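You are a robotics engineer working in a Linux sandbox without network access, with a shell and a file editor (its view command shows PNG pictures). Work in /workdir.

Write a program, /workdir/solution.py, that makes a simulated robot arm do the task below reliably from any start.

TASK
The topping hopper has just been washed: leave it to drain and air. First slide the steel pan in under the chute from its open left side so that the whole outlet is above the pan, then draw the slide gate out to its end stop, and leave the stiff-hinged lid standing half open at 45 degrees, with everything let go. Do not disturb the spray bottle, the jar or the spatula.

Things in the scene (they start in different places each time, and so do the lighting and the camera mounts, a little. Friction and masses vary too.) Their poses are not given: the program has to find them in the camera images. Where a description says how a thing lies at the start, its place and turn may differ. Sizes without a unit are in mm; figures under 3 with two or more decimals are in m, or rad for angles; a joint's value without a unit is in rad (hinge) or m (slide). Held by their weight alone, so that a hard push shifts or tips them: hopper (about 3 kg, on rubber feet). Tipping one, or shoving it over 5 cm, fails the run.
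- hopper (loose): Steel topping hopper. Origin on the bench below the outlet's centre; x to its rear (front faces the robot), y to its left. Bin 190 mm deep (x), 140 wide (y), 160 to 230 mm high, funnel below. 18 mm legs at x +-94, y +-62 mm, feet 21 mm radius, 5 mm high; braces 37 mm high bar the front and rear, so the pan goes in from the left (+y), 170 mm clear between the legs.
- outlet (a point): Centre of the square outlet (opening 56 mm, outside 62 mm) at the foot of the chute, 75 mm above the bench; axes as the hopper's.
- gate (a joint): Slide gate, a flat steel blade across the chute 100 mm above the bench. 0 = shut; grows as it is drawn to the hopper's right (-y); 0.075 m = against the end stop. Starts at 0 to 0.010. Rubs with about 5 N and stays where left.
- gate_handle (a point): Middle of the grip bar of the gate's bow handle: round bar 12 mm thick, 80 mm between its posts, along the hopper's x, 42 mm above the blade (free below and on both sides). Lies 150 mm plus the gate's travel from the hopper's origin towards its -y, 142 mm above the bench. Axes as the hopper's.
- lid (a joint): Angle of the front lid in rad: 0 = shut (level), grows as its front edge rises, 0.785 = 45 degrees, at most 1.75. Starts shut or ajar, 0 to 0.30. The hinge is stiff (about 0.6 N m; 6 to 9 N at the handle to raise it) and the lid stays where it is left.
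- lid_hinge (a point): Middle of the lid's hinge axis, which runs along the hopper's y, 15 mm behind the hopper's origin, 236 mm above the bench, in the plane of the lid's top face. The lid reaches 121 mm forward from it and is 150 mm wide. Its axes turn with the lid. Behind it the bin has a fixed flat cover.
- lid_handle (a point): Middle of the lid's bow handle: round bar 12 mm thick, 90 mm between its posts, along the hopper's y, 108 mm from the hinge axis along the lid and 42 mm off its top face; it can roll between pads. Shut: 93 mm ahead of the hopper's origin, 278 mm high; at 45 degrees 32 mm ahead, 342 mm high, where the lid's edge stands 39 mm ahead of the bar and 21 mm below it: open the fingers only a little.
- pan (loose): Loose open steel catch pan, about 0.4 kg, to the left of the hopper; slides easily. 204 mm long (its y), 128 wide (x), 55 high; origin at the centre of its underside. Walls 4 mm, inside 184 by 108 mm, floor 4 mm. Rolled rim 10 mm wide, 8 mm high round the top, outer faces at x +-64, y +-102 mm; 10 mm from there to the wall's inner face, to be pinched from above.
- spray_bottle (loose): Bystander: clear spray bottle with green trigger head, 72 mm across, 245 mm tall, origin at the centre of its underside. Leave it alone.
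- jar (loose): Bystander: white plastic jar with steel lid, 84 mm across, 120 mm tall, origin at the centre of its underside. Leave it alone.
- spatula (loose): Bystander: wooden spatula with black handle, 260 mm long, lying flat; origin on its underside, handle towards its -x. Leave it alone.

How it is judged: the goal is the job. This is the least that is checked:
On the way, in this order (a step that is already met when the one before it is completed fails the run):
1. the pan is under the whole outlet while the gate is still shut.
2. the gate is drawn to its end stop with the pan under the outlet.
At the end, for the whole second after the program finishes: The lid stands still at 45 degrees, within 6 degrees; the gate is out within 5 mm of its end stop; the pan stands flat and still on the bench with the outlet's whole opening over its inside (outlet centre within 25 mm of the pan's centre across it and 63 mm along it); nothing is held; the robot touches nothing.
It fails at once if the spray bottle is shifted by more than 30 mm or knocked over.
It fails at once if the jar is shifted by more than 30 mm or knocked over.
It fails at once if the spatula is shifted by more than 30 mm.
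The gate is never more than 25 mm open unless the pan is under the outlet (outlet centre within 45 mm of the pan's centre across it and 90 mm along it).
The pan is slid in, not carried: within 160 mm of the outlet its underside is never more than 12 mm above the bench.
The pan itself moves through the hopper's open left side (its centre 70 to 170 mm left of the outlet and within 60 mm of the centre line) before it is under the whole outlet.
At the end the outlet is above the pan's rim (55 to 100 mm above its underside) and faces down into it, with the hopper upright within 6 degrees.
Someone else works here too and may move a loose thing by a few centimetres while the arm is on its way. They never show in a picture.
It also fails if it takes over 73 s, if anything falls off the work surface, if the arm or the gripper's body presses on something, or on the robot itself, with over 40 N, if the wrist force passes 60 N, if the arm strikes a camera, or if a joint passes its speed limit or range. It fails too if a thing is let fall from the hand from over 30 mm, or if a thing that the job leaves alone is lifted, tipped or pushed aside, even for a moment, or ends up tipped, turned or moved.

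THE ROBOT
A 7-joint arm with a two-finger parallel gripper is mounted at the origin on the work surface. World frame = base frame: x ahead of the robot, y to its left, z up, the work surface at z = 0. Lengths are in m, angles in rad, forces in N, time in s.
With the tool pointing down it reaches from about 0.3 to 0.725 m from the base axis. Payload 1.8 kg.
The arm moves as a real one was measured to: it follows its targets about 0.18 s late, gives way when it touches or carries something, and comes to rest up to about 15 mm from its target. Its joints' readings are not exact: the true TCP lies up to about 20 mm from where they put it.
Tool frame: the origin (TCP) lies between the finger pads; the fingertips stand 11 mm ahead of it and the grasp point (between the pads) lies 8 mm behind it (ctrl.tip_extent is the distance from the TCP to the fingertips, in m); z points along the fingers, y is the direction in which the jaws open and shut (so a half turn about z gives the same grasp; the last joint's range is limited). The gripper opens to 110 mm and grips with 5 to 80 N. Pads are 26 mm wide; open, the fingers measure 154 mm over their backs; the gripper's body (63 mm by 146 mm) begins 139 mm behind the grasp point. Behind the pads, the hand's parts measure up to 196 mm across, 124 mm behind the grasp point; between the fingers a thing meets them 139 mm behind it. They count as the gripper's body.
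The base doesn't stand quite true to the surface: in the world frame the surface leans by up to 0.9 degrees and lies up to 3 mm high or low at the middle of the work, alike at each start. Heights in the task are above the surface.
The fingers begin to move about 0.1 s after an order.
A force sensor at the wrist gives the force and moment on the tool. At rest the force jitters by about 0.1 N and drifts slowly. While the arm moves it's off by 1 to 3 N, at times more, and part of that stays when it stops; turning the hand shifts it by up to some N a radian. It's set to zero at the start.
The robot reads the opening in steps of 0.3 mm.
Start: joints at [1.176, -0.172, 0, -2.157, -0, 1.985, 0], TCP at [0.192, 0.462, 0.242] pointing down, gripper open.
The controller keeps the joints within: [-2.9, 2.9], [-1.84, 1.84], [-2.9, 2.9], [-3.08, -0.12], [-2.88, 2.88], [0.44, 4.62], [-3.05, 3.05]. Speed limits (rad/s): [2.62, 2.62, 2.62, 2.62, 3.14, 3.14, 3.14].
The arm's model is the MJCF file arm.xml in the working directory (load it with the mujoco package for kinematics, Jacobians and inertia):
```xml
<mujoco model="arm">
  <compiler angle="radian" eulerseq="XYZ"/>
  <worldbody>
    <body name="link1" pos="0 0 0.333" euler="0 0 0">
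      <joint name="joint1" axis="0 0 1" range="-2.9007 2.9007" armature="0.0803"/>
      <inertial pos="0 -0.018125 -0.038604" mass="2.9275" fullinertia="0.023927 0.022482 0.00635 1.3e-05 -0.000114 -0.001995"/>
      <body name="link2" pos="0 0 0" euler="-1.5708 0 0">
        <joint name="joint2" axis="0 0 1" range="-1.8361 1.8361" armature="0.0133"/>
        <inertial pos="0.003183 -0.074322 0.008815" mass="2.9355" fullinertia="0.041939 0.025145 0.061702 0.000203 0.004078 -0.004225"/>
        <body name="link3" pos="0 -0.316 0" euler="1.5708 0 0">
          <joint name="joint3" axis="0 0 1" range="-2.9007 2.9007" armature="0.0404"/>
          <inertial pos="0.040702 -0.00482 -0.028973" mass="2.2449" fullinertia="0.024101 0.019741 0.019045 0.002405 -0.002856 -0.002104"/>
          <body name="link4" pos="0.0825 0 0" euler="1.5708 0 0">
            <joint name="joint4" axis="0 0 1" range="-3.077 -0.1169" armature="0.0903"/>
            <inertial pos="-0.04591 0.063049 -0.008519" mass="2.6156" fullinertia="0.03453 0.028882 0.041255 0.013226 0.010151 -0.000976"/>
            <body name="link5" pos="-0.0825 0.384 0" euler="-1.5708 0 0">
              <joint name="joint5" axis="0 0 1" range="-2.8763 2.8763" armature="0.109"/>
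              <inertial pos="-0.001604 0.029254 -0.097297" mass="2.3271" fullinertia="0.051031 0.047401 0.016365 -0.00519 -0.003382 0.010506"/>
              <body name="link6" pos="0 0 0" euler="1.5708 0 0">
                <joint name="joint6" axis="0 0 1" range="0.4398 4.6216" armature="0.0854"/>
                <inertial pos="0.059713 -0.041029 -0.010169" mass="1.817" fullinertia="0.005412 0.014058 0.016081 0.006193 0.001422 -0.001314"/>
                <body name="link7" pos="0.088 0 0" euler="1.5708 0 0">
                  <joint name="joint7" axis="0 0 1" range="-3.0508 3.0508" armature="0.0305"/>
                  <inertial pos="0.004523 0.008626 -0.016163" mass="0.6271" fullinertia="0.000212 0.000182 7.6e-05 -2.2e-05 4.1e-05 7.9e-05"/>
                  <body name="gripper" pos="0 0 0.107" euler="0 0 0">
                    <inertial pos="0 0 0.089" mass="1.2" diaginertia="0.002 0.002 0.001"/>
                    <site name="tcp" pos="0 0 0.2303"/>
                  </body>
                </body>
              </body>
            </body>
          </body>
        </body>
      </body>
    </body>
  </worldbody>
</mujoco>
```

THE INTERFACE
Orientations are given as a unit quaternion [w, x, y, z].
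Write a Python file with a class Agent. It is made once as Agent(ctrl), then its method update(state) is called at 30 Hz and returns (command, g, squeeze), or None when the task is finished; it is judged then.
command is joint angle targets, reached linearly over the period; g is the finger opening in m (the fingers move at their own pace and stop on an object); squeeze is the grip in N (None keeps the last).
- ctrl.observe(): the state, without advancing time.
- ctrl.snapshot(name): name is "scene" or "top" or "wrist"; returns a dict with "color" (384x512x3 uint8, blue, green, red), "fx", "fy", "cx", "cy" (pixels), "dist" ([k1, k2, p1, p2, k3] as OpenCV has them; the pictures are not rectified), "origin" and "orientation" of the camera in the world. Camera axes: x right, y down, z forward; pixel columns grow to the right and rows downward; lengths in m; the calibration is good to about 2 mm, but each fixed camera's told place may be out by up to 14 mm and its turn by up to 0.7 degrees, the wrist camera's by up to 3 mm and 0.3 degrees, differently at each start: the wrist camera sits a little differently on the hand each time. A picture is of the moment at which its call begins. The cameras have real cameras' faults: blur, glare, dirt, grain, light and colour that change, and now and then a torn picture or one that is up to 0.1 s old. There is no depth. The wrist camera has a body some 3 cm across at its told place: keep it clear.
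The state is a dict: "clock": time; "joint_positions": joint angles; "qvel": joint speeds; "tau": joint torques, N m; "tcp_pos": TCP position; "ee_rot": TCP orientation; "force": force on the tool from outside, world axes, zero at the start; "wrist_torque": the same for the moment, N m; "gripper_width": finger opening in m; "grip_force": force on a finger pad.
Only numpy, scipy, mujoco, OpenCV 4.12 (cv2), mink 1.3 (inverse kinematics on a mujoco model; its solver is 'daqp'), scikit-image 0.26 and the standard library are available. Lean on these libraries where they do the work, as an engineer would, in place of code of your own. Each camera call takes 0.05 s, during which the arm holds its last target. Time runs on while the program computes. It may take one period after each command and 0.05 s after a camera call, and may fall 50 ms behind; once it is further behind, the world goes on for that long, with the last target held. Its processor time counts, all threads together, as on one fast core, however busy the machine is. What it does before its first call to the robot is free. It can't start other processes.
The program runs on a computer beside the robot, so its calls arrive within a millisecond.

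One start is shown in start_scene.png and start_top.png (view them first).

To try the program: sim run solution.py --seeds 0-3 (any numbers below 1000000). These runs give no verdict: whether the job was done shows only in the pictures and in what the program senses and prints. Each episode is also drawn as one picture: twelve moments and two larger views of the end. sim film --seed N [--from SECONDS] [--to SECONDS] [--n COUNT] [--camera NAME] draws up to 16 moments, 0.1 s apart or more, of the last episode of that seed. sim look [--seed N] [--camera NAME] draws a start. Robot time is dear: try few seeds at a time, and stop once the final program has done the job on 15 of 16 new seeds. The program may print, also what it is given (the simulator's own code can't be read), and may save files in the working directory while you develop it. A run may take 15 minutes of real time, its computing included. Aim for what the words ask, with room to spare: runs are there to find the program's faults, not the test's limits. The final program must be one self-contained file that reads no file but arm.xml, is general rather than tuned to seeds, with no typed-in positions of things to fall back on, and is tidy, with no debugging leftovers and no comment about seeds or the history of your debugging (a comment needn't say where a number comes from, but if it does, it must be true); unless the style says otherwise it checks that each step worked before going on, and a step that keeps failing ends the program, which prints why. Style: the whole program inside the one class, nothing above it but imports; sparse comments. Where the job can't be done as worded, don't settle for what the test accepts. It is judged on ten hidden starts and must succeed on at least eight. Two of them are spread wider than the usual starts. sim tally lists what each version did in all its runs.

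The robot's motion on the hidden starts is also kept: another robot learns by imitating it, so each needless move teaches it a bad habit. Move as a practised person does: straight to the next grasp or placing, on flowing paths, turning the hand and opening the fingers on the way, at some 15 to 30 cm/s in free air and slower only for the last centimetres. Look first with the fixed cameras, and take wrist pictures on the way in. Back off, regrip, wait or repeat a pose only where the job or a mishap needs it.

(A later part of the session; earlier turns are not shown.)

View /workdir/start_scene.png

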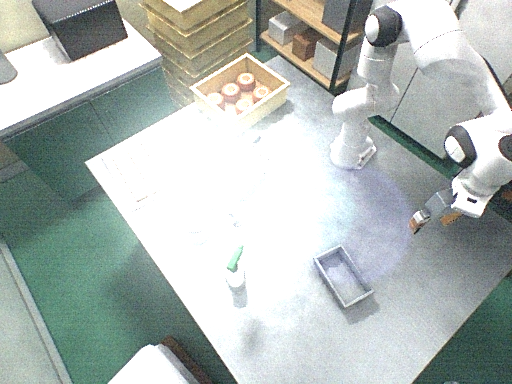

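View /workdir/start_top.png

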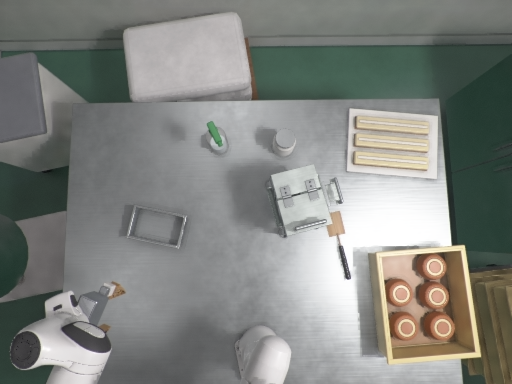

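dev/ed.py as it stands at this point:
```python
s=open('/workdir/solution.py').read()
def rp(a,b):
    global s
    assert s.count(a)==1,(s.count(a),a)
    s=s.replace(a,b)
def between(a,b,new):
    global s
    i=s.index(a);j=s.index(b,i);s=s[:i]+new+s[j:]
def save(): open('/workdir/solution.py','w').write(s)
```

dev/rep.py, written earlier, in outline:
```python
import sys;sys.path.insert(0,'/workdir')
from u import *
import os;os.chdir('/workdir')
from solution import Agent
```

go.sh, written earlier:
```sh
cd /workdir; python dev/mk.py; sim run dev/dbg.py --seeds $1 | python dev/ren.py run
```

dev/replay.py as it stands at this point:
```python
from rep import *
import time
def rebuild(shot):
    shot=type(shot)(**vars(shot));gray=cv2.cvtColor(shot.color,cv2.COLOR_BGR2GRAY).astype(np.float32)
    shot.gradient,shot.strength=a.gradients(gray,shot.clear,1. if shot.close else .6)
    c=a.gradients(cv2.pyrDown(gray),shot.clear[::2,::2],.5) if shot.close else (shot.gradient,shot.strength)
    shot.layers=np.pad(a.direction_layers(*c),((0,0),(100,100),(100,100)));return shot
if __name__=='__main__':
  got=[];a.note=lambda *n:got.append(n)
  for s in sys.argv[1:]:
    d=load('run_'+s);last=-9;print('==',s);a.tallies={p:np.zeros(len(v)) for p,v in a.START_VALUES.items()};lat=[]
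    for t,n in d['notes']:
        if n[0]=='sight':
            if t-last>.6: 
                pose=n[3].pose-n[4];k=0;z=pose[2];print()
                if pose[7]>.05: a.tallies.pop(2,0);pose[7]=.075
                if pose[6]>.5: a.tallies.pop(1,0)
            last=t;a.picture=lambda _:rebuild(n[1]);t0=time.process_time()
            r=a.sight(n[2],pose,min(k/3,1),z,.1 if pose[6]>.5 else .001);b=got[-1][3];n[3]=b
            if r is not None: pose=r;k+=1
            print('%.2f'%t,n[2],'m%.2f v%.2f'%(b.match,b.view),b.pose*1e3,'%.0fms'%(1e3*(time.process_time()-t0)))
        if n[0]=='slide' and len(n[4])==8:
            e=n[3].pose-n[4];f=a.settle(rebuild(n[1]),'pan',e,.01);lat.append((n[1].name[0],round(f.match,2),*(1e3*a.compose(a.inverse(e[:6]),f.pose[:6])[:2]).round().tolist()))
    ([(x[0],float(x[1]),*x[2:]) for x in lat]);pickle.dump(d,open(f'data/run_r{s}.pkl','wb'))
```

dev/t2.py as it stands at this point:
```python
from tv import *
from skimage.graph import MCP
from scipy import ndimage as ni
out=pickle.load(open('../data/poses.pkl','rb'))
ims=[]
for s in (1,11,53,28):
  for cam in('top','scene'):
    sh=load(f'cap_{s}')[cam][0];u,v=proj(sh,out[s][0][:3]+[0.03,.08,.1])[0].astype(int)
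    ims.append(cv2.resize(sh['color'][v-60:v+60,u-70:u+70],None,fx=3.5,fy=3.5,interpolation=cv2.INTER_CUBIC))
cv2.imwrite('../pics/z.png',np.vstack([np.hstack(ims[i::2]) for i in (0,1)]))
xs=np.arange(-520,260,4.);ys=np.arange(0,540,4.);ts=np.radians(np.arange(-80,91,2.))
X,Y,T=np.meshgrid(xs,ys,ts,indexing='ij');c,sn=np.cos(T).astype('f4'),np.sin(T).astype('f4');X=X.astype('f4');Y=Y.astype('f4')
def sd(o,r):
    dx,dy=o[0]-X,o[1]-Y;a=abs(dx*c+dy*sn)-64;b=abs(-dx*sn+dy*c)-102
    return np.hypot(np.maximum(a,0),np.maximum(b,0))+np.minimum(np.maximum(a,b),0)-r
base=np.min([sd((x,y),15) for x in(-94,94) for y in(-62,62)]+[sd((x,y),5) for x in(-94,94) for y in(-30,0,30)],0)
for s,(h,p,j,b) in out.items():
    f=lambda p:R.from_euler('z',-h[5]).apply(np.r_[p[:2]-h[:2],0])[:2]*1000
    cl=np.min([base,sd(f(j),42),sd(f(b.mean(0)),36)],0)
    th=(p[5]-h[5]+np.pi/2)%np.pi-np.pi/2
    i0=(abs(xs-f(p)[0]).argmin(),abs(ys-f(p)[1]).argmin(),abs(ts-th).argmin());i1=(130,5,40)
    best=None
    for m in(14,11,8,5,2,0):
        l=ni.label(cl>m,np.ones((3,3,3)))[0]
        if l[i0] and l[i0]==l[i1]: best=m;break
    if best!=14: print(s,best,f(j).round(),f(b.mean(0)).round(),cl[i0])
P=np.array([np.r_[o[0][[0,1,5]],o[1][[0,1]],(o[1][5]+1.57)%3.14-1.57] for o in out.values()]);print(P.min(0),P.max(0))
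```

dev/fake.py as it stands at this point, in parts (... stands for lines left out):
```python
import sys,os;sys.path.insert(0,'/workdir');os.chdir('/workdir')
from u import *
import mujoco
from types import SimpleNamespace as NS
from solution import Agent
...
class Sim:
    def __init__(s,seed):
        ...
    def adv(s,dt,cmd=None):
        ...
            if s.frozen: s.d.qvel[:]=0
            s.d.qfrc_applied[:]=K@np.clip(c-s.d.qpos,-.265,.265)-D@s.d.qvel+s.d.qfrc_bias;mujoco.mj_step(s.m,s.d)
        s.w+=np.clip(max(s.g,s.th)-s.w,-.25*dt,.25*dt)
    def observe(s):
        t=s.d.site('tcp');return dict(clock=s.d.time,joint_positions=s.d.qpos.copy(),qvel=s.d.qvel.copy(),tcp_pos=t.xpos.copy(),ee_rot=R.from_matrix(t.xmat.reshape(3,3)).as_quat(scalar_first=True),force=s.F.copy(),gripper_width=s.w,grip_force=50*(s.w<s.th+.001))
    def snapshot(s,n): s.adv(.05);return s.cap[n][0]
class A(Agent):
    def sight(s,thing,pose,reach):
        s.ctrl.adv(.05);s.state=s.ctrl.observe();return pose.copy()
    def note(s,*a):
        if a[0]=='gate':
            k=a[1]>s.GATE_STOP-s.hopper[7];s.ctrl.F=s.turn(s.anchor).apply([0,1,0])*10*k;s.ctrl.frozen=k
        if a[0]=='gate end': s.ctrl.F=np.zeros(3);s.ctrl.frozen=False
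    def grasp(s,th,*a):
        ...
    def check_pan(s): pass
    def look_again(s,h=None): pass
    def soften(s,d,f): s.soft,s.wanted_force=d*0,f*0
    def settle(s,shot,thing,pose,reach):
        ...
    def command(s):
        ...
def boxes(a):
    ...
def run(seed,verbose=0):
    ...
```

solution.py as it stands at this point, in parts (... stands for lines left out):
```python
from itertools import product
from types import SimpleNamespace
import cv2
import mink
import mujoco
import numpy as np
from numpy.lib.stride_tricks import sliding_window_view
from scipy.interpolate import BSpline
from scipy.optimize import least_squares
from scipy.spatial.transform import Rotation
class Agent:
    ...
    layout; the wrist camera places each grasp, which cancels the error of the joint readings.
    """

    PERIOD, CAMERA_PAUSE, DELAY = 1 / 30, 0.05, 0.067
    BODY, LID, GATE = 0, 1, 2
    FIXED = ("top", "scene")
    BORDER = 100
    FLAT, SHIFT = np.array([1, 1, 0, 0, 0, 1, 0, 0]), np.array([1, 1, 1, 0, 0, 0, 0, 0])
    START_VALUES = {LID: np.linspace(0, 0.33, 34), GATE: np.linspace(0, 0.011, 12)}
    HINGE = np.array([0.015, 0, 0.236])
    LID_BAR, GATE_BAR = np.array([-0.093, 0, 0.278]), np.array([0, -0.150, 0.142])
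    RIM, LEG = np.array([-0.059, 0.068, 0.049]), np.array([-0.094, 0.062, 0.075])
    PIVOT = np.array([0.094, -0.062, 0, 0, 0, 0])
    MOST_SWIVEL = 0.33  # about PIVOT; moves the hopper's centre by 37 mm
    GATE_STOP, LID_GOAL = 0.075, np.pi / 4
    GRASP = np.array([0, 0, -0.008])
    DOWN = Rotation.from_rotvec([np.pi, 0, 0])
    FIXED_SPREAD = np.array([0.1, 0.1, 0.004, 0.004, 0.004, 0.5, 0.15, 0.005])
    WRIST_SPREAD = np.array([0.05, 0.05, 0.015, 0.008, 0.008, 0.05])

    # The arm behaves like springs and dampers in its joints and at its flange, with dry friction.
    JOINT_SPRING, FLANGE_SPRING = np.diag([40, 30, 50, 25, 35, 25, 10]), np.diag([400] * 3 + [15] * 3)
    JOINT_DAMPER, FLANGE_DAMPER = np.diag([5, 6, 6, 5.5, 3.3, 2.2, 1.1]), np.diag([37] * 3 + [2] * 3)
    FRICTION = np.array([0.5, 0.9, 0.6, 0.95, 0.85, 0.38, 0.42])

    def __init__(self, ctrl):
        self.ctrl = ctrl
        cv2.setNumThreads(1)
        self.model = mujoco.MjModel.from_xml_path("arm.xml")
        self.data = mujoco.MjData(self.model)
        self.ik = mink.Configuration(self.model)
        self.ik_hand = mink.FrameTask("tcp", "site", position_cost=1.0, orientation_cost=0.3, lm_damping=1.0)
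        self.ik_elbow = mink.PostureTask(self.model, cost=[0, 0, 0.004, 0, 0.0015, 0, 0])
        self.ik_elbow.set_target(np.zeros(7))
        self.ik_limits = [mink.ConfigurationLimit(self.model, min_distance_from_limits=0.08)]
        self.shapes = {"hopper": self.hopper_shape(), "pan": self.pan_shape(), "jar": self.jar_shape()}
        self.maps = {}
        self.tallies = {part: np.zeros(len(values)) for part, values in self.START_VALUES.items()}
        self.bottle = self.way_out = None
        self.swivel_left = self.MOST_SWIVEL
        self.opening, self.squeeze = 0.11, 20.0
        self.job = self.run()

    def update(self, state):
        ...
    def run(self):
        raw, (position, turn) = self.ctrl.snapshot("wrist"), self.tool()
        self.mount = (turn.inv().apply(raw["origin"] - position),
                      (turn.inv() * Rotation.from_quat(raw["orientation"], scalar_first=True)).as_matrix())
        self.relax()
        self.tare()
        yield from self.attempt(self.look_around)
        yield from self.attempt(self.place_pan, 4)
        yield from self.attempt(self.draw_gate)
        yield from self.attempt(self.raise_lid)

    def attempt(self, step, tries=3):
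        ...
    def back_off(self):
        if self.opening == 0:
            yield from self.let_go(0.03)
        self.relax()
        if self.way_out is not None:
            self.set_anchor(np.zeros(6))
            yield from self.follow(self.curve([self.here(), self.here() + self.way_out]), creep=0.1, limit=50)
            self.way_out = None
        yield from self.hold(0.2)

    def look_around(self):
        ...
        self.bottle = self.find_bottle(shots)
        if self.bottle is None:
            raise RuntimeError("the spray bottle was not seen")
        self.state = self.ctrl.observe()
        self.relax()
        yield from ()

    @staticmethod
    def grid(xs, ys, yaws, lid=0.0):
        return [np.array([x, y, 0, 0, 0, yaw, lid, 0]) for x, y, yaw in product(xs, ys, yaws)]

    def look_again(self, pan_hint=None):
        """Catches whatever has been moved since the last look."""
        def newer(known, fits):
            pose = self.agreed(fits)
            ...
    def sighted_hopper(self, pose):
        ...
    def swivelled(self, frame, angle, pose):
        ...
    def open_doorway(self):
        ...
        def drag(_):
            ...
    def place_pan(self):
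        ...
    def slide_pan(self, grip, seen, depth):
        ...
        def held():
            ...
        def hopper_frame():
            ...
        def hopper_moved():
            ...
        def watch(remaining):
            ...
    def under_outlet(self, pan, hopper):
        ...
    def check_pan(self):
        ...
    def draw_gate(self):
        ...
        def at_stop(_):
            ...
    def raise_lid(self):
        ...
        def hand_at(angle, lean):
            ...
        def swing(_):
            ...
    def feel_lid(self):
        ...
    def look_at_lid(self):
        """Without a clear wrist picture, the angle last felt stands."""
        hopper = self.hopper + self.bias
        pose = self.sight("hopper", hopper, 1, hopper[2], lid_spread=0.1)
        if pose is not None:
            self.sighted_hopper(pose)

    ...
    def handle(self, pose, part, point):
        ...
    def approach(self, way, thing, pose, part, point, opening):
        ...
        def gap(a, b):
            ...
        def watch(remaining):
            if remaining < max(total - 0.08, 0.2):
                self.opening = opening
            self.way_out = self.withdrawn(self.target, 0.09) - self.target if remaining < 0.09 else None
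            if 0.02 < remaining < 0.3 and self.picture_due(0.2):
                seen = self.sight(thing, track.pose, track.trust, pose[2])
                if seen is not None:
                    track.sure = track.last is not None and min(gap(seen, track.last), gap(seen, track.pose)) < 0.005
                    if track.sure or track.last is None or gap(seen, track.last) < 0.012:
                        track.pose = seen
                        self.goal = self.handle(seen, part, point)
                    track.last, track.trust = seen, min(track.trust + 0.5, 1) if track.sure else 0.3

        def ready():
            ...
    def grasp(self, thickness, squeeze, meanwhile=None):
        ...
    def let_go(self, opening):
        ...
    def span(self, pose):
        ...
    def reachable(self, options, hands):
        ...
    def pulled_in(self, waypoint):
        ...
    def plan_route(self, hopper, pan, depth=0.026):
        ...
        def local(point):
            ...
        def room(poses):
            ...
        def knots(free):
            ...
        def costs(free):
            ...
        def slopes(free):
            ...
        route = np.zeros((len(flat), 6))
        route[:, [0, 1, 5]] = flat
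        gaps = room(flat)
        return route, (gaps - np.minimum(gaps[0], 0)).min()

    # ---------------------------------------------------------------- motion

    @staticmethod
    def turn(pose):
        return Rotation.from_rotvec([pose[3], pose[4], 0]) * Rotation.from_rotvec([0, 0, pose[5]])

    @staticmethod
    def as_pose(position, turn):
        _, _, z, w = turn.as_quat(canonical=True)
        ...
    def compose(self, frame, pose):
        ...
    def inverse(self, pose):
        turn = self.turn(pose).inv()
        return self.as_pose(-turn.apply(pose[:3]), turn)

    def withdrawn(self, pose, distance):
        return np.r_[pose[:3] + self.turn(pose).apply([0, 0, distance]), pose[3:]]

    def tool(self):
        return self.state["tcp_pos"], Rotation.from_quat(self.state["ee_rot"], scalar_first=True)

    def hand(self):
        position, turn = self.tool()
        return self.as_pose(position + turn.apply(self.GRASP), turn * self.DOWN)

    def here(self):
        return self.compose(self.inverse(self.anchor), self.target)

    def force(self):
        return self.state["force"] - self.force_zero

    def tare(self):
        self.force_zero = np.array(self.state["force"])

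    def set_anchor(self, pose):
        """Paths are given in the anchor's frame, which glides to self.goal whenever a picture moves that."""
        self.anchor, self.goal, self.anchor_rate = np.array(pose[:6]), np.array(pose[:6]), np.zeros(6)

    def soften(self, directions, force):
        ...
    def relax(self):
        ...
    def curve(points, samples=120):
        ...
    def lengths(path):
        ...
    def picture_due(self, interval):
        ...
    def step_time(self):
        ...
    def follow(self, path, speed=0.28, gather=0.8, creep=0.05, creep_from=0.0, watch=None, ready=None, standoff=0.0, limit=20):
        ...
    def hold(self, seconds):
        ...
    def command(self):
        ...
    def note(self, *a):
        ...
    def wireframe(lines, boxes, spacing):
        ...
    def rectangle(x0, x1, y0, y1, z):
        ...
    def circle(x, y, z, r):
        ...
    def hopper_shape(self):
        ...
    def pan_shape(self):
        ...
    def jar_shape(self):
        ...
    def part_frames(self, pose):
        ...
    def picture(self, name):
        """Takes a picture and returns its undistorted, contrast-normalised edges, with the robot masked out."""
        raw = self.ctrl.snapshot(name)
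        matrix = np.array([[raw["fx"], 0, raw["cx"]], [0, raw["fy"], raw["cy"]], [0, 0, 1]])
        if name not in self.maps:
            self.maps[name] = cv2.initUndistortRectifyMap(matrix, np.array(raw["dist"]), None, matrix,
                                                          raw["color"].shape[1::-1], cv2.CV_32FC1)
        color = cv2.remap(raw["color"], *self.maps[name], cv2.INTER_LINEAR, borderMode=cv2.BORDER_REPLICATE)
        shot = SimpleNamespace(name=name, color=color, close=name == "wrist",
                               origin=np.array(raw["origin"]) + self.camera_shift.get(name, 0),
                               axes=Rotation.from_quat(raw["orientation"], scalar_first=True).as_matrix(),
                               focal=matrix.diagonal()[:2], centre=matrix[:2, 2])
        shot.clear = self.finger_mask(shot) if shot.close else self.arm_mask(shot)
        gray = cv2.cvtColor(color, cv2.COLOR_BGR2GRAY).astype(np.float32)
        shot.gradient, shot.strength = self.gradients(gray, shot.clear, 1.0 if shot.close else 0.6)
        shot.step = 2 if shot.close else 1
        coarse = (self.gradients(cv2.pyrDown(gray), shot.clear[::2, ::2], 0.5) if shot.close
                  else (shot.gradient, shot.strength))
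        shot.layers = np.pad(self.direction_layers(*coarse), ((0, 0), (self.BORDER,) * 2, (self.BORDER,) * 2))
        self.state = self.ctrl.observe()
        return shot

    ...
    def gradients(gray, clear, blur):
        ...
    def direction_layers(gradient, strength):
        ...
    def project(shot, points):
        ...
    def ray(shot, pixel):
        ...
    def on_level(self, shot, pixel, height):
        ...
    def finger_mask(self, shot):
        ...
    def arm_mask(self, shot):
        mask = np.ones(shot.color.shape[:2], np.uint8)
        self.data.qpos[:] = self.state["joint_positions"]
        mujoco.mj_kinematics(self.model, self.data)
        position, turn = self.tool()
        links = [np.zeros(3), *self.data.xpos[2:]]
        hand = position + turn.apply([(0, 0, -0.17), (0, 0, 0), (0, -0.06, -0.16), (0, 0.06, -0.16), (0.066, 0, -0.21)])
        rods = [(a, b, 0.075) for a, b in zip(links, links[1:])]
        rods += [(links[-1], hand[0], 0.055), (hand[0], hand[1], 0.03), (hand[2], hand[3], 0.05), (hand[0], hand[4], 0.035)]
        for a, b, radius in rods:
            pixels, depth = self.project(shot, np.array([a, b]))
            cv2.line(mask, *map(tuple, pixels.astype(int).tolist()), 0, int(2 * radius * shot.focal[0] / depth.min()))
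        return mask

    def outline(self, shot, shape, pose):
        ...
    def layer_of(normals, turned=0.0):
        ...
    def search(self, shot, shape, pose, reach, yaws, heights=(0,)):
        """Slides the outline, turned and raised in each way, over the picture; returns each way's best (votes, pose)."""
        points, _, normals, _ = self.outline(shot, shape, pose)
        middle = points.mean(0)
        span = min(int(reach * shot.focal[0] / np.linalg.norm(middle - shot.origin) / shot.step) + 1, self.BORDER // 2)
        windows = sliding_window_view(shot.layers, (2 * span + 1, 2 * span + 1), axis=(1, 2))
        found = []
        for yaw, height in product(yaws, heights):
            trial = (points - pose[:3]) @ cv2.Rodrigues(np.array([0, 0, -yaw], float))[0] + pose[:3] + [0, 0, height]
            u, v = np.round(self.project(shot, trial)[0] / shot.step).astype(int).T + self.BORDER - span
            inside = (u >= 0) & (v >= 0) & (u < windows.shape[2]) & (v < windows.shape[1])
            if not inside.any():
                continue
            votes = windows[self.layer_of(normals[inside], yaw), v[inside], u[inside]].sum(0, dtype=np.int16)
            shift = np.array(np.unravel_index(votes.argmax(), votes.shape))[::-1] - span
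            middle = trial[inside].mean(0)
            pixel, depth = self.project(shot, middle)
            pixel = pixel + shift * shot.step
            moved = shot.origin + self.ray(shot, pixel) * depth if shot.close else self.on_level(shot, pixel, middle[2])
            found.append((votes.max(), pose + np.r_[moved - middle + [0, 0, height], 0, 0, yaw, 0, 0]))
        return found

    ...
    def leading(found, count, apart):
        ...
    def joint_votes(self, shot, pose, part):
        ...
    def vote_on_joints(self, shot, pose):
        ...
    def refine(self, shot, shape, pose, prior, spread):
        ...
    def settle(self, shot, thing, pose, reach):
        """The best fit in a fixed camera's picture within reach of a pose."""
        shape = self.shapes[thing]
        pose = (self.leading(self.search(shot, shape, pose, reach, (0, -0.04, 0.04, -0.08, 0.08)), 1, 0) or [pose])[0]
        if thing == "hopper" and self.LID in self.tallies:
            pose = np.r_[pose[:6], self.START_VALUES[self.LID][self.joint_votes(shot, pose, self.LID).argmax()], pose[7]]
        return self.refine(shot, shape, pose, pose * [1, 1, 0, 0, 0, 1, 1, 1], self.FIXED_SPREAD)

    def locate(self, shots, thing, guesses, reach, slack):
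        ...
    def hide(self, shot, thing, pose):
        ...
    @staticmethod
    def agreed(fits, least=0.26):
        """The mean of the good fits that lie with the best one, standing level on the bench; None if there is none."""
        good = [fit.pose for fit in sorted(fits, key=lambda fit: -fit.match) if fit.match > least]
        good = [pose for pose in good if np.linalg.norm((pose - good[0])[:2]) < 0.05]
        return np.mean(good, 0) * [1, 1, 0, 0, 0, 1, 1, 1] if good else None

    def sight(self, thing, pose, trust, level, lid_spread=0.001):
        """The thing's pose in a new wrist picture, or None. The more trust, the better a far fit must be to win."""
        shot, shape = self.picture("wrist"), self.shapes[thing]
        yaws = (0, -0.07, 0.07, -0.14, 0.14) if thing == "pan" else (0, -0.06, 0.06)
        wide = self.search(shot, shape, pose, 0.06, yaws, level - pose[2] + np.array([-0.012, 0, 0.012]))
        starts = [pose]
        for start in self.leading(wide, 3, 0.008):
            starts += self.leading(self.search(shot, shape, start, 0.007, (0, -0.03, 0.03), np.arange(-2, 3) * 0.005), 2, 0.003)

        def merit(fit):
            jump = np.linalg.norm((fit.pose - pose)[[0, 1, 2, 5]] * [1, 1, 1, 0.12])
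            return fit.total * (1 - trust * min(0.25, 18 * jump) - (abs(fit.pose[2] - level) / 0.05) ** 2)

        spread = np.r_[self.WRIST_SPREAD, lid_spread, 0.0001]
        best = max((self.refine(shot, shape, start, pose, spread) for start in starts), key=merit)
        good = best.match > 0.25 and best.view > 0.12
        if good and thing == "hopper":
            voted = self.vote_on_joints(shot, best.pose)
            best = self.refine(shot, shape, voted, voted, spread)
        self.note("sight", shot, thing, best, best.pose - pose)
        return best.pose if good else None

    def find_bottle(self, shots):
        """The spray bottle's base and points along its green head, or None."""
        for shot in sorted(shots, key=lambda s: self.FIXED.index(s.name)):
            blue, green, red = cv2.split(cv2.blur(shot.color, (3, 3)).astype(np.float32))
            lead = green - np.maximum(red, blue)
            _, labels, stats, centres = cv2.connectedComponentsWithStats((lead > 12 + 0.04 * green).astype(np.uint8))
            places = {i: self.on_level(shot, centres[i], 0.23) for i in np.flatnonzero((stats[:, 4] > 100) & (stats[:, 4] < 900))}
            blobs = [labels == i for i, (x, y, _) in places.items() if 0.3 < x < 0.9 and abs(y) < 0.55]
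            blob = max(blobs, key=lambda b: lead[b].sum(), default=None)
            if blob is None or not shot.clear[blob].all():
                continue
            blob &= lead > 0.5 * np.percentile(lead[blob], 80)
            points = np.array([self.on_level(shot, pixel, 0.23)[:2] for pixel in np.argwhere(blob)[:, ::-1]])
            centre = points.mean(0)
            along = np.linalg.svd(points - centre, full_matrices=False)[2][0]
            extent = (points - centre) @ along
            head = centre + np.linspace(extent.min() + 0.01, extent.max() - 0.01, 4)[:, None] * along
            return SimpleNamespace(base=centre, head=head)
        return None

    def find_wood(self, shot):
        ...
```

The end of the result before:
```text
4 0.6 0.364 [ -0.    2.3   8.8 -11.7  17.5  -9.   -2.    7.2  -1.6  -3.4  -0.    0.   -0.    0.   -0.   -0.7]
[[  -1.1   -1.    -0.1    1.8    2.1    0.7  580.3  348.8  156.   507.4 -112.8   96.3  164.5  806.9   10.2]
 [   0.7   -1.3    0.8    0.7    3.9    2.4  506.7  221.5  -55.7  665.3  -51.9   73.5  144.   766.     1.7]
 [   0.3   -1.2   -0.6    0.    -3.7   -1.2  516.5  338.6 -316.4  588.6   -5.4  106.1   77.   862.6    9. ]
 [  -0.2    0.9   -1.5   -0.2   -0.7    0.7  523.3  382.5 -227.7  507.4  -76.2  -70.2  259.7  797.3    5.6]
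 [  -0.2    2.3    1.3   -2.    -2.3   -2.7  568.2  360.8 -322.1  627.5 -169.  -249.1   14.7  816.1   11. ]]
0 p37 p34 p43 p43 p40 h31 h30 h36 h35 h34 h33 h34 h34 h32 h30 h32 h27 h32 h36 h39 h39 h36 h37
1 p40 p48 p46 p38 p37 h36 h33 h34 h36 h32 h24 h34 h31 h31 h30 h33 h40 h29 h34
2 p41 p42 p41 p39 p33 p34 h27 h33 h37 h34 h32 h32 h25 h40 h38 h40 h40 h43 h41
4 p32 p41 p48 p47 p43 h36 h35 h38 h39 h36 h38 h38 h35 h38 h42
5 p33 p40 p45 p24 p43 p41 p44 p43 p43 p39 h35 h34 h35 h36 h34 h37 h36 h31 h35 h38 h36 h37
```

```bash
cd /workdir/dev; python - <<'E'
from ed import *
rp("    # The arm behaves","    # Fitted to wrist pictures of the hopper and the pan: the joint readings' errors, and how the base stands on the bench.\n    JOINT_ERRORS = np.array([0, 2.3, 8.8, -11.7, 17.5, -9.0, -2.0]) / 1000\n    BASE = np.array([0, 0, -3.4, 7.2, -1.6, 0]) / 1000\n\n    # The arm behaves")
rp("        self.data = mujoco.MjData(self.model)\n","""        self.model.qpos0 -= self.JOINT_ERRORS
        shoulder = self.model.body("link1")
        shoulder.pos = self.compose(self.BASE, np.r_[shoulder.pos, 0, 0, 0])[:3]
        shoulder.quat = self.turn(self.BASE).as_quat(scalar_first=True)
        self.data = mujoco.MjData(self.model)
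""")
between("    def tool(self):","    def hand(",'''    def tool(self):
        self.data.qpos[:] = self.state["joint_positions"]
        mujoco.mj_kinematics(self.model, self.data)
        site = self.data.site("tcp")
        return site.xpos.copy(), Rotation.from_matrix(site.xmat.reshape(3, 3))

    def camera_pose(self, name, raw):
        origin, axes = np.array(raw["origin"]), Rotation.from_quat(raw["orientation"], scalar_first=True)
        if name != "wrist":
            return origin + self.camera_shift[name], axes.as_matrix()
        position, turn = self.tool()
        correction = turn * Rotation.from_quat(self.state["ee_rot"], scalar_first=True).inv()
        return position + correction.apply(origin - self.state["tcp_pos"]), (correction * axes).as_matrix()

''')
between('        raw, (position, turn) = self.ctrl.snapshot("wrist")',"        self.relax()\n        self.tare()",'''        (origin, axes), (position, turn) = self.camera_pose("wrist", self.ctrl.snapshot("wrist")), self.tool()
        self.mount = turn.inv().apply(origin - position), turn.inv().as_matrix() @ axes
''')
between("        shot = SimpleNamespace(name=name","        shot.clear =",'''        shot = SimpleNamespace(name=name, color=color, close=name == "wrist", focal=matrix.diagonal()[:2], centre=matrix[:2, 2])
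        shot.origin, shot.axes = self.camera_pose(name, raw)
''')
rp('''        self.data.qpos[:] = self.state["joint_positions"]
        mujoco.mj_kinematics(self.model, self.data)
        position, turn = self.tool()
        links''','''        position, turn = self.tool()
        links''')
between("    def sight(","    def find_bottle",'''    def sight(self, thing, pose, trust, lid_spread=0.001):
        """The thing's pose in a new wrist picture, or None. The more trust, the better a far fit must be to win."""
        shot, shape, level = self.picture("wrist"), self.shapes[thing], pose * self.LEVEL
        yaws = (0, -0.06, 0.06, -0.12, 0.12, -0.18, 0.18)
        starts = [pose, level]
        for start in self.leading(self.search(shot, shape, level, 0.06, yaws), 3, 0.008):
            found = self.search(shot, shape, start, 0.006, (0, -0.025, 0.025), np.array([-0.004, 0, 0.004]))
            starts += self.leading(found, 2, 0.003)

        def merit(fit):
            jump = np.linalg.norm((fit.pose - pose)[[0, 1, 2, 5]] * [1, 1, 1, 0.12])
            return fit.total * (1 - trust * min(0.2, 15 * jump) - (fit.pose[2] / 0.035) ** 2)

        spread = np.r_[self.WRIST_SPREAD, lid_spread, 0.0001]
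        best = max((self.refine(shot, shape, start, level, spread) for start in starts), key=merit)
        good = best.match > 0.25 and best.view > 0.12 and abs(best.pose[2]) < 0.025
        if good and thing == "hopper":
            voted = self.vote_on_joints(shot, best.pose)
            best = self.refine(shot, shape, voted, voted * self.LEVEL, spread)
        self.note("sight", shot, thing, best, best.pose - pose)
        return best.pose if good else None

''')
rp("np.array([0.05, 0.05, 0.015, 0.008, 0.008, 0.05])","np.array([0.05, 0.05, 0.001, 0.002, 0.002, 0.05])")
rp("    FLAT, SHIFT = np.array([1, 1, 0, 0, 0, 1, 0, 0]), np.array([1, 1, 1, 0, 0, 0, 0, 0])","    LEVEL, SHIFT = np.array([1, 1, 0, 0, 0, 1, 1, 1]), np.array([1, 1, 0, 0, 0, 0, 0, 0])")
import ed
ed.s=ed.s.replace("self.FLAT","self.LEVEL").replace("[1, 1, 0, 0, 0, 1, 1, 1], self.FIXED","self.LEVEL, self.FIXED").replace("0) * [1, 1, 0, 0, 0, 1, 1, 1]","0) * self.LEVEL")
rp("track.trust, pose[2])","track.trust)")
rp("1, hopper[2], lid_spread","1, lid_spread")
rp("            moved = shot.origin + self.ray(shot, pixel) * depth if shot.close else self.on_level(shot, pixel, middle[2])\n","            moved = self.on_level(shot, pixel, middle[2])\n")
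rp("            pixel, depth = self.project(shot, middle)\n            pixel = pixel + shift * shot.step\n            moved = self.on_level(shot, pixel, middle[2])","            moved = self.on_level(shot, self.project(shot, middle)[0] + shift * shot.step, middle[2])")
save()
s=open('replay.py').read()
s=s.replace("last=t;a.picture=lambda _:rebuild(n[1]);","""last=t;sh=rebuild(n[1])
            if int(s)<6:
                a.state=min(d['log'],key=lambda l:abs(l['st']['clock']-t+.05))['st']
                sh.origin,sh.axes=a.camera_pose('wrist',dict(origin=sh.origin,orientation=R.from_matrix(sh.axes).as_quat(scalar_first=True)))
            a.picture=lambda _:sh;""").replace(",1),z,.1",",1),.1").replace("k=0;z=pose[2];","k=0;pose=pose*a.LEVEL+([-.005,.015,0,0,0,0,0,0] if int(s)<6 else 0);")
s=s.replace("n[3]=b\n","n[3]=b;n[1].origin,n[1].axes=sh.origin,sh.axes\n").replace("data/run_r{s}","data/run_s{s}")
open('replay.py','w').write(s)
E
export OMP_NUM_THREADS=1; python replay.py 0 1 2 4 5 | cut -c1-90
```

```text
== 0

1.68 pan m0.32 v0.53 [580.1 346.3  -0.5  -0.7  -0.5 152.    0.    0. ] 29ms
1.93 pan m0.30 v0.56 [581.  346.9   0.8  -1.7  -0.1 161.9   0.    0. ] 28ms
2.18 pan m0.40 v0.45 [580.8 347.5  -0.6  -0.4   0.3 159.5   0.    0. ] 28ms
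2.43 pan m0.40 v0.49 [580.3 348.5   0.7  -0.8   0.6 161.9   0.    0. ] 27ms
2.68 pan m0.39 v0.45 [580.2 348.2   2.   -0.6  -0.6 160.7   0.    0. ] 27ms

9.08 hopper m0.36 v0.49 [ 506.4 -115.7    0.1    0.5   -0.3   95.2  169.9   10. ] 38ms
9.33 hopper m0.32 v0.53 [ 507.2 -114.3    0.1    1.2   -0.8   88.6  160.    10. ] 39ms
9.58 hopper m0.33 v0.43 [ 506.3 -112.7   -0.7    0.7   -0.2   90.3  160.    11. ] 40ms
9.83 hopper m0.33 v0.35 [ 505.7 -113.1   -0.3    0.8   -0.6   94.8  160.    11. ] 41ms
10.08 hopper m0.30 v0.26 [ 505.3 -113.    -0.9    0.2    0.1   98.8  160.    11. ] 42ms
10.33 hopper m0.30 v0.26 [ 505.4 -113.4   -0.4    0.2   -0.   100.8  160.    11. ] 41ms
10.58 hopper m0.32 v0.25 [ 505.6 -112.7   -0.8    0.6    0.4   94.   160.    11. ] 42ms

12.48 hopper m0.33 v0.24 [ 504.7 -114.3    0.7   -0.5   -0.9  102.3  160.    11. ] 42ms
12.73 hopper m0.30 v0.26 [ 505.4 -111.3   -0.9    0.2   -0.3  101.6  160.    11. ] 43ms
12.98 hopper m0.30 v0.24 [ 505.6 -111.1   -0.2   -0.1    0.1   97.2  160.    11. ] 43ms

16.28 hopper m0.31 v0.39 [ 507.1 -111.4    0.1   -0.3   -0.5  102.2  160.    75.1] 42ms
16.53 hopper m0.32 v0.43 [ 508.2 -107.1    1.7   -0.2   -0.8   73.6  159.9   75. ] 43ms
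16.78 hopper m0.30 v0.43 [ 506.9 -110.8    0.2    0.4   -0.2  100.1  159.9   75. ] 44ms
17.03 hopper m0.33 v0.39 [ 507.  -110.9    0.2   -0.2   -0.2  100.7  160.    75. ] 44ms
17.28 hopper m0.37 v0.42 [ 507.2 -111.4    0.1   -0.5   -0.3   93.6  160.    75. ] 43ms
17.53 hopper m0.37 v0.42 [ 507.3 -111.8    0.4   -1.3   -0.8   94.   159.9   75. ] 44ms

19.62 hopper m0.32 v0.28 [ 506.  -112.6    0.4   -2.2   -0.2   70.8  857.5   75. ] 38ms

20.40 hopper m0.38 v0.33 [ 505.6 -111.    -0.4   -0.5    0.2   94.9  829.    75. ] 37ms
== 1

2.68 hopper m0.18 v0.12 [ 665.3  -36.6    0.1    0.    -0.  -213.   179.1   -0.3] 35ms
2.93 hopper m0.28 v0.16 [ 679.3  -32.7    0.     0.1   -0.1 -106.     0.     0. ] 39ms
3.18 hopper m0.30 v0.23 [679.4 -29.9  -0.2   0.5   0.8 -98.8  10.    0. ] 40ms
3.43 hopper m0.33 v0.26 [679.9 -29.9  -0.6  -0.2  -0.  -99.   10.    0. ] 42ms
3.68 hopper m0.31 v0.24 [680.3 -29.8  -0.1  -0.1   0.2 -98.8  10.    0. ] 42ms
3.93 hopper m0.32 v0.23 [680.1 -29.4  -0.4   0.1  -0.5 -99.2  39.9   0. ] 41ms
4.18 hopper m0.33 v0.23 [ 679.9  -30.    -1.2   -0.7   -0.  -102.9   39.9    0. ] 41ms

8.23 pan m0.44 v0.54 [502.4 223.9  -0.8   0.1   0.7 -49.7   0.    0. ] 29ms
8.48 pan m0.46 v0.50 [503.3 221.9  -0.7  -0.3   1.  -48.1   0.    0. ] 29ms
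8.73 pan m0.43 v0.57 [504.6 221.4  -0.1  -0.3   0.9 -51.3   0.    0. ] 31ms
8.98 pan m0.37 v0.48 [505.9 219.3  -0.3  -0.2   0.9 -58.9   0.    0. ] 29ms
9.23 pan m0.36 v0.44 [505.5 220.3   1.8  -0.3   0.  -57.8   0.    0. ] 29ms

14.98 hopper m0.34 v0.49 [662.9 -51.5  -0.5   1.2  -0.5  72.2 179.9   2. ] 40ms
15.23 hopper m0.30 v0.55 [663.6 -50.4   0.3   0.9   0.1  72.  179.9   2. ] 42ms
15.48 hopper m0.32 v0.50 [664.3 -49.6   0.8   0.6  -0.2  70.5 180.    2. ] 42ms
15.73 hopper m0.34 v0.36 [663.1 -49.2   0.5  -0.3  -0.1  78.1 180.    2. ] 43ms
15.98 hopper m0.30 v0.27 [663.5 -49.4  -0.   -0.3   0.   77.3 180.    2. ] 43ms

19.45 hopper m0.30 v0.39 [667.7 -44.8   3.1  -0.9  -0.2  54.3 170.   75. ] 41ms
19.70 hopper m0.32 v0.33 [666.1 -48.7   0.6   0.1   0.8  83.2 170.1  75. ] 40ms
19.95 hopper m0.28 v0.44 [667.3 -48.8   0.4  -0.1   0.9  78.5 180.1  75. ] 40ms
20.20 hopper m0.28 v0.45 [667.5 -50.2   0.6   0.1   0.9  80.7 180.2  75. ] 40ms
20.45 hopper m0.30 v0.48 [667.5 -50.5  -0.2  -1.2   1.2  79.5 180.2  75. ] 40ms
20.70 hopper m0.31 v0.43 [666.4 -50.4   1.2  -0.4  -1.   82.4 179.9  75. ] 42ms

23.05 hopper m0.38 v0.28 [667.5 -50.4   0.1  -1.9  -0.   69.  881.7  75. ] 40ms

23.73 hopper m0.35 v0.30 [665.4 -50.7   0.2  -2.3  -0.1  70.6 772.9  75. ] 40ms

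24.52 hopper m0.36 v0.36 [665.2 -49.9   0.4  -1.4  -0.2  69.2 791.7  75. ] 40ms
== 2

1.54 pan m0.35 v0.44 [ 507.3  340.4   -0.4    0.3   -0.1 -316.8    0.     0. ] 30ms
1.79 pan m0.42 v0.64 [ 518.1  335.9   -1.6    0.4    0.1 -325.9    0.     0. ] 29ms
2.04 pan m0.40 v0.51 [ 517.2  336.9   -0.7    0.3    0.1 -323.3    0.     0. ] 28ms
2.29 pan m0.37 v0.50 [ 516.4  336.     0.1   -0.4   -0.1 -306.2    0.     0. ] 27ms
2.54 pan m0.31 v0.45 [ 516.5  336.8   -0.4    0.2    0.1 -309.9    0.     0. ] 28ms
2.79 pan m0.37 v0.40 [ 516.3  337.7    2.2   -0.2    0.1 -310.2    0.     0. ] 28ms

8.72 hopper m0.33 v0.50 [588.7  -8.4  -0.7   1.9   0.3  93.6  40.    3. ] 39ms
8.97 hopper m0.32 v0.54 [588.2  -7.7   0.4   0.2   0.1  93.4  50.    3. ] 41ms
9.22 hopper m0.35 v0.44 [587.7  -6.7   0.8   1.   -1.2 105.3  60.    8. ] 42ms
9.47 hopper m0.33 v0.36 [586.7  -6.6   0.5   0.6  -1.1 109.2  70.    8. ] 44ms
9.72 hopper m0.28 v0.27 [586.7  -6.8  -0.1   0.3  -0.4 110.8  70.    8. ] 44ms
9.97 hopper m0.28 v0.25 [586.5  -6.8   0.    0.3  -0.9 114.6  70.    8. ] 45ms

13.44 hopper m0.30 v0.40 [591.    3.    0.6  -0.2  -0.   52.   60.   75. ] 41ms
13.69 hopper m0.40 v0.41 [586.5  -4.6  -0.2  -0.8   1.7 114.5  60.1  75. ] 41ms
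13.94 hopper m0.36 v0.43 [587.3  -3.7  -0.9   0.3   2.  104.6  70.2  75.1] 42ms
14.19 hopper m0.36 v0.39 [588.1  -4.   -1.6   0.5   1.8 104.5  70.2  75.1] 41ms
14.44 hopper m0.37 v0.45 [588.   -4.   -1.7   0.2   2.3 106.9  70.4  75.1] 42ms

16.79 hopper m0.41 v0.30 [587.6  -3.8  -1.   -0.6   0.1  97.  869.5  75. ] 40ms

17.88 hopper m0.40 v0.32 [587.   -4.5  -0.7  -0.9   0.2  92.7 826.4  75. ] 38ms
== 4

1.52 pan m0.32 v0.39 [ 534.5  381.7   -1.2    0.8    0.2 -224.8    0.     0. ] 31ms
1.77 pan m0.37 v0.62 [ 523.7  383.2   -0.8   -0.     1.  -231.7    0.     0. ] 29ms
2.02 pan m0.45 v0.52 [ 523.8  382.9   -1.    -0.2   -0.4 -230.8    0.     0. ] 29ms
2.27 pan m0.45 v0.54 [ 523.1  382.3   -0.6    0.     0.1 -224.2    0.     0. ] 30ms
2.52 pan m0.41 v0.47 [ 523.5  382.6   -0.5   -0.8   -0.  -222.9    0.     0. ] 29ms

8.99 hopper m0.35 v0.51 [508.3 -78.2  -0.9   0.1  -0.3 -66.3 260.    3. ] 40ms
9.24 hopper m0.33 v0.52 [508.3 -79.    0.7  -0.7  -0.3 -70.1 260.    3. ] 42ms
9.49 hopper m0.34 v0.38 [507.5 -78.1   0.4  -0.   -0.2 -66.8 260.    3. ] 42ms
9.74 hopper m0.31 v0.32 [507.1 -78.5   0.6   0.6  -0.2 -65.9 260.    3. ] 43ms

13.59 hopper m0.33 v0.43 [507.4 -76.2  -0.9   0.6  -0.6 -61.3 249.9  74.9] 41ms
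13.84 hopper m0.35 v0.47 [507.7 -75.7  -2.2   0.7   1.6 -69.  240.2  74.9] 40ms
14.07 hopper m0.33 v0.44 [508.1 -76.8  -1.8  -0.8  -0.  -76.2 250.1  74.9] 41ms
14.32 hopper m0.30 v0.43 [506.9 -76.8  -1.8  -0.3   2.  -75.2 240.3  74.9] 42ms

16.64 hopper m0.35 v0.27 [506.3 -77.3  -0.8  -1.8   0.1 -79.7 812.4  75. ] 39ms

17.49 hopper m0.39 v0.34 [505.5 -77.1  -0.9  -1.8   0.3 -75.7 804.2  75. ] 38ms
== 5

1.65 pan m0.30 v0.45 [ 561.3  368.1    0.7    0.     0.1 -319.2    0.     0. ] 30ms
1.90 pan m0.38 v0.57 [ 570.9  363.4   -0.6    0.1    0.6 -328.4    0.     0. ] 29ms
2.15 pan m0.42 v0.44 [ 570.8  363.6   -1.5    0.2    0.5 -324.4    0.     0. ] 29ms
2.40 pan m0.43 v0.53 [ 572.8  361.8    0.2   -0.3    0.  -326.1    0.     0. ] 31ms
2.65 pan m0.42 v0.46 [ 569.7  364.4    0.8   -0.3   -0.2 -320.5    0.     0. ] 32ms
2.90 pan m0.40 v0.36 [ 570.1  364.1    0.9    0.1   -0.6 -320.7    0.     0. ] 31ms
3.15 pan m0.43 v0.37 [ 569.8  363.4    0.7   -0.3   -0.3 -321.1    0.     0. ] 31ms
3.40 pan m0.42 v0.39 [ 569.8  363.8    1.1   -0.3   -0.1 -320.4    0.     0. ] 31ms
3.65 pan m0.40 v0.38 [ 570.   363.8    1.     0.2   -0.5 -322.1    0.     0. ] 31ms
3.90 pan m0.40 v0.38 [ 570.3  363.7    1.4   -0.1   -0.5 -317.     0.     0. ] 30ms

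10.73 hopper m0.35 v0.46 [ 630.6 -170.8   -0.3    0.6   -0.1 -253.3    0.1    7. ] 42ms
10.98 hopper m0.33 v0.54 [ 631.8 -170.7   -0.3    0.5   -0.6 -263.    -0.    -0. ] 43ms
11.23 hopper m0.34 v0.42 [ 631.5 -169.9    0.3    0.1   -1.  -256.1    0.    11. ] 44ms
11.48 hopper m0.33 v0.34 [ 631.  -170.3    0.3   -0.1   -0.9 -256.     0.    11. ] 44ms
11.73 hopper m0.33 v0.25 [ 631.5 -169.9   -0.5    0.3    0.2 -259.3    0.    11. ] 43ms

15.07 hopper m0.35 v0.38 [ 628.4 -171.9   -0.    -0.2    0.1 -250.7   -0.    75. ] 45ms
15.32 hopper m0.34 v0.33 [ 628.1 -172.    -0.7    0.    -0.3 -247.    10.    75. ] 44ms
15.57 hopper m0.28 v0.43 [ 628.1 -171.9   -1.3    0.7    0.3 -247.7   30.    74.9] 44ms
15.82 hopper m0.31 v0.40 [ 625.9 -171.9   -1.2    0.9    0.1 -244.4   10.    74.9] 43ms
16.07 hopper m0.36 v0.48 [ 626.7 -173.2   -1.4   -0.5    1.3 -258.3   10.2   74.9] 44ms

18.55 hopper m0.35 v0.28 [ 625.8 -172.1   -0.8   -1.8    0.7 -269.4  826.1   75. ] 38ms

19.33 hopper m0.36 v0.34 [ 625.2 -171.7   -0.9   -1.8    0.7 -265.9  827.9   75. ] 36ms
```

```bash
cd /workdir/dev; cat > sm.py <<'E'
from rep import *
for s in sys.argv[1:]:
    d=load('run_'+s);print('==',s);row=[];last=0
    def flush():
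        if row:
            P=np.array([r[3].pose for r in row]);print('  %.1f'%last,row[0][2],'m',[int(r[3].match*100) for r in row],'dev',[int(np.linalg.norm(p[:3]-P[-1,:3])*1e3) for p in P],'end',P[-1,[2,6,7]]*1e3);row.clear()
    for t,n in d['notes']:
        if n[0]=='sight':
            if t-last>.6: flush()
            row.append(n);last=t;continue
        if n[0] in('gate','lid'):continue
        if n[0]=='again':
            sh=[int(np.linalg.norm((p-n[1])[:2])*1e3) for p in n[2]]
            if min(sh,default=0)>5 or max(n[3],default=0)<.28: print('  %.1f'%t,'again',sh,np.round(n[3],2).tolist())
            continue
        if n[0]=='slide' and len(n[4])==8: continue
        flush()
        if n[0]=='slide': print('  %.1f'%t,'PAN m%.2f v%.2f'%(n[3].match,n[3].view),n[4][[0,1,5,6]]*1e3)
        elif n[0]=='route': print('  %.1f'%t,'route %.0f depth %.0f tilt %.0f'%(n[1]*1e3,n[2]*1e3,np.degrees(n[3][3])),n[4][:3]*1e3)
        elif n[0]=='grasp': print('  %.1f'%t,'grasp %.1f'%(n[1]*1e3),n[2])
        elif n[0]!='under': print('  %.1f'%t,n[0],np.array(n[1:],float)*1e3)
    flush()
E
sh go.sh 100-105 | grep -v drawn; python sm.py 100 101 102 103 104 105
```

```text
seed 100: stopped at 0.15 s: the program stopped with an error, or used up its computing time (0.15 s)
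  peaks (forces smoothed over 0.04 s; joint_speed as a share of its limit): {'wrist_N': 0.05, 'joint_speed': 0.0}
  printed:
    Traceback (most recent call last):
      File "/workdir/dev/dbg.py", line 1069, in update
        t=time.process_time(); r=super().update(st)
                                 ~~~~~~~~~~~~~~^^^^
      File "/workdir/dev/dbg.py", line 74, in update
        return next(self.job), self.opening, self.squeeze
               ~~~~^^^^^^^^^^
      File "/workdir/dev/dbg.py", line 88, in run
        yield from self.attempt(self.look_around)
      File "/workdir/dev/dbg.py", line 96, in attempt
        return (yield from step())
                ^^^^^^^^^^^^^^^^^
      File "/workdir/dev/dbg.py", line 124, in look_around
        self.hopper = self.agreed(fits)
                      ~~~~~~~~~~~^^^^^^
      File "/workdir/dev/dbg.py", line 1011, in agreed
        return np.mean(good, 0) * self.LEVEL if good else None
                                  ^^^^
    NameError: name 'self' is not defined
seed 101: stopped at 0.15 s: the program stopped with an error, or used up its computing time (0.15 s)
  peaks (forces smoothed over 0.04 s; joint_speed as a share of its limit): {'wrist_N': 0.05, 'joint_speed': 0.0}
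  printed:
    Traceback (most recent call last):
      File "/workdir/dev/dbg.py", line 1069, in update
        t=time.process_time(); r=super().update(st)
                                 ~~~~~~~~~~~~~~^^^^
      File "/workdir/dev/dbg.py", line 74, in update
        return next(self.job), self.opening, self.squeeze
               ~~~~^^^^^^^^^^
      File "/workdir/dev/dbg.py", line 88, in run
        yield from self.attempt(self.look_around)
      File "/workdir/dev/dbg.py", line 96, in attempt
        return (yield from step())
                ^^^^^^^^^^^^^^^^^
      File "/workdir/dev/dbg.py", line 124, in look_around
        self.hopper = self.agreed(fits)
                      ~~~~~~~~~~~^^^^^^
      File "/workdir/dev/dbg.py", line 1011, in agreed
        return np.mean(good, 0) * self.LEVEL if good else None
                                  ^^^^
    NameError: name 'self' is not defined
seed 102: stopped at 0.15 s: the program stopped with an error, or used up its computing time (0.15 s)
  peaks (forces smoothed over 0.04 s; joint_speed as a share of its limit): {'wrist_N': 0.05, 'joint_speed': 0.0}
  printed:
    Traceback (most recent call last):
      File "/workdir/dev/dbg.py", line 1069, in update
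        t=time.process_time(); r=super().update(st)
                                 ~~~~~~~~~~~~~~^^^^
      File "/workdir/dev/dbg.py", line 74, in update
        return next(self.job), self.opening, self.squeeze
               ~~~~^^^^^^^^^^
      File "/workdir/dev/dbg.py", line 88, in run
        yield from self.attempt(self.look_around)
      File "/workdir/dev/dbg.py", line 96, in attempt
        return (yield from step())
                ^^^^^^^^^^^^^^^^^
      File "/workdir/dev/dbg.py", line 124, in look_around
        self.hopper = self.agreed(fits)
                      ~~~~~~~~~~~^^^^^^
      File "/workdir/dev/dbg.py", line 1011, in agreed
        return np.mean(good, 0) * self.LEVEL if good else None
                                  ^^^^
    NameError: name 'self' is not defined
seed 103: stopped at 0.15 s: the program stopped with an error, or used up its computing time (0.15 s)
  peaks (forces smoothed over 0.04 s; joint_speed as a share of its limit): {'wrist_N': 0.05, 'joint_speed': 0.0}
  printed:
    Traceback (most recent call last):
      File "/workdir/dev/dbg.py", line 1069, in update
        t=time.process_time(); r=super().update(st)
                                 ~~~~~~~~~~~~~~^^^^
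      File "/workdir/dev/dbg.py", line 74, in update
        return next(self.job), self.opening, self.squeeze
               ~~~~^^^^^^^^^^
      File "/workdir/dev/dbg.py", line 88, in run
        yield from self.attempt(self.look_around)
      File "/workdir/dev/dbg.py", line 96, in attempt
        return (yield from step())
                ^^^^^^^^^^^^^^^^^
      File "/workdir/dev/dbg.py", line 124, in look_around
        self.hopper = self.agreed(fits)
                      ~~~~~~~~~~~^^^^^^
      File "/workdir/dev/dbg.py", line 1011, in agreed
        return np.mean(good, 0) * self.LEVEL if good else None
                                  ^^^^
    NameError: name 'self' is not defined
seed 104: stopped at 0.15 s: the program stopped with an error, or used up its computing time (0.15 s)
  peaks (forces smoothed over 0.04 s; joint_speed as a share of its limit): {'wrist_N': 0.05, 'joint_speed': 0.0}
  printed:
    Traceback (most recent call last):
      File "/workdir/dev/dbg.py", line 1069, in update
        t=time.process_time(); r=super().update(st)
                                 ~~~~~~~~~~~~~~^^^^
      File "/workdir/dev/dbg.py", line 74, in update
        return next(self.job), self.opening, self.squeeze
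               ~~~~^^^^^^^^^^
      File "/workdir/dev/dbg.py", line 88, in run
        yield from self.attempt(self.look_around)
      File "/workdir/dev/dbg.py", line 96, in attempt
        return (yield from step())
                ^^^^^^^^^^^^^^^^^
      File "/workdir/dev/dbg.py", line 124, in look_around
        self.hopper = self.agreed(fits)
                      ~~~~~~~~~~~^^^^^^
      File "/workdir/dev/dbg.py", line 1011, in agreed
        return np.mean(good, 0) * self.LEVEL if good else None
                                  ^^^^
    NameError: name 'self' is not defined
seed 105: stopped at 0.15 s: the program stopped with an error, or used up its computing time (0.15 s)
  peaks (forces smoothed over 0.04 s; joint_speed as a share of its limit): {'wrist_N': 0.05, 'joint_speed': 0.0}
  printed:
    Traceback (most recent call last):
      File "/workdir/dev/dbg.py", line 1069, in update
        t=time.process_time(); r=super().update(st)
                                 ~~~~~~~~~~~~~~^^^^
      File "/workdir/dev/dbg.py", line 74, in update
        return next(self.job), self.opening, self.squeeze
               ~~~~^^^^^^^^^^
      File "/workdir/dev/dbg.py", line 88, in run
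        yield from self.attempt(self.look_around)
      File "/workdir/dev/dbg.py", line 96, in attempt
        return (yield from step())
                ^^^^^^^^^^^^^^^^^
      File "/workdir/dev/dbg.py", line 124, in look_around
        self.hopper = self.agreed(fits)
                      ~~~~~~~~~~~^^^^^^
      File "/workdir/dev/dbg.py", line 1011, in agreed
        return np.mean(good, 0) * self.LEVEL if good else None
                                  ^^^^
    NameError: name 'self' is not defined
6 run
Traceback (most recent call last):
  File "/workdir/dev/sm.py", line 3, in <module>
    d=load('run_'+s);print('==',s);row=[];last=0
  File "/workdir/dev/u.py", line 13, in load
    def load(n): return pickle.load(open(f'/workdir/data/{n}.pkl','rb'))
                                    ~~~~^^^^^^^^^^^^^^^^^^^^^^^^^^^^^^^
FileNotFoundError: [Errno 2] No such file or directory: '/workdir/data/run_100.pkl'
```

```bash
cd /workdir/dev; python - <<'E'
from ed import *
rp("    @staticmethod\n    def agreed(fits,","    def agreed(self, fits,")
save()
E
wc -l ../solution.py; grep -o "def [a-z_]*" ../solution.py | sort | uniq -d
cat > tl.py <<'E'
from rep import *
import time
class C:
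    def snapshot(s,n): return s.d[n][s.k]
    def observe(s): return s.d['st']
old=pickle.load(open('data/poses.pkl','rb'));W=[]
for s in range(60):
  for k in (0,1):
    a=Agent(C());a.ctrl.k=k;a.ctrl.d=load(f'cap_{s}');a.state=a.ctrl.d['st'];t=time.process_time()
    try: list(a.look_around())
    except RuntimeError as e: print(s,k,e);continue
    h,p,j,b=old[s];off=(a.hopper-h)[:2]
    e=[np.linalg.norm(off),np.linalg.norm((a.pan-p)[:2]-off),np.linalg.norm((a.jar-j)[:2]-off) if a.jar is not None else 9]
    if e[0]>.025 or max(e[1:])>.011 or len(a.cameras)<2: print(s,k,np.array(e)*1e3,a.cameras)
    W.append(time.process_time()-t)
print(np.mean(W))
E
export OMP_NUM_THREADS=1; python tl.py; sed -i 's/def sight(s,thing,pose,reach)/def sight(s,thing,pose,*a,**k)/' fake.py; python fake.py 0 0 1
```

```text
1059 ../solution.py
def watch
2 0 [10.4 12.2  2.7] ['top', 'scene']
2 1 [10.4 12.2  2.3] ['top', 'scene']
0.47053764755833316
Done: pan under the outlet, gate drawn, lid at 45 degrees.
Traceback (most recent call last):
  File "/workdir/dev/fake.py", line 64, in <module>
    for s in sys.argv[2:]: run(int(s),int(sys.argv[1]))
                           ~~~^^^^^^^^^^^^^^^^^^^^^^^^^
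  File "/workdir/dev/fake.py", line 58, in run
    cl.append(min(np.linalg.norm(np.maximum(np.maximum(lo-(P-o)@ax,(P-o)@ax-hi),0),axis=1).min() for (ax,o),lo,hi in l[7]))
              ~~~^^^^^^^^^^^^^^^^^^^^^^^^^^^^^^^^^^^^^^^^^^^^^^^^^^^^^^^^^^^^^^^^^^^^^^^^^^^^^^^^^^^^^^^^^^^^^^^^^^^^^^^^^
  File "/workdir/dev/fake.py", line 58, in <genexpr>
    cl.append(min(np.linalg.norm(np.maximum(np.maximum(lo-(P-o)@ax,(P-o)@ax-hi),0),axis=1).min() for (ax,o),lo,hi in l[7]))
                                                                                                     ^^^^^^
ValueError: too many values to unpack (expected 2)
```

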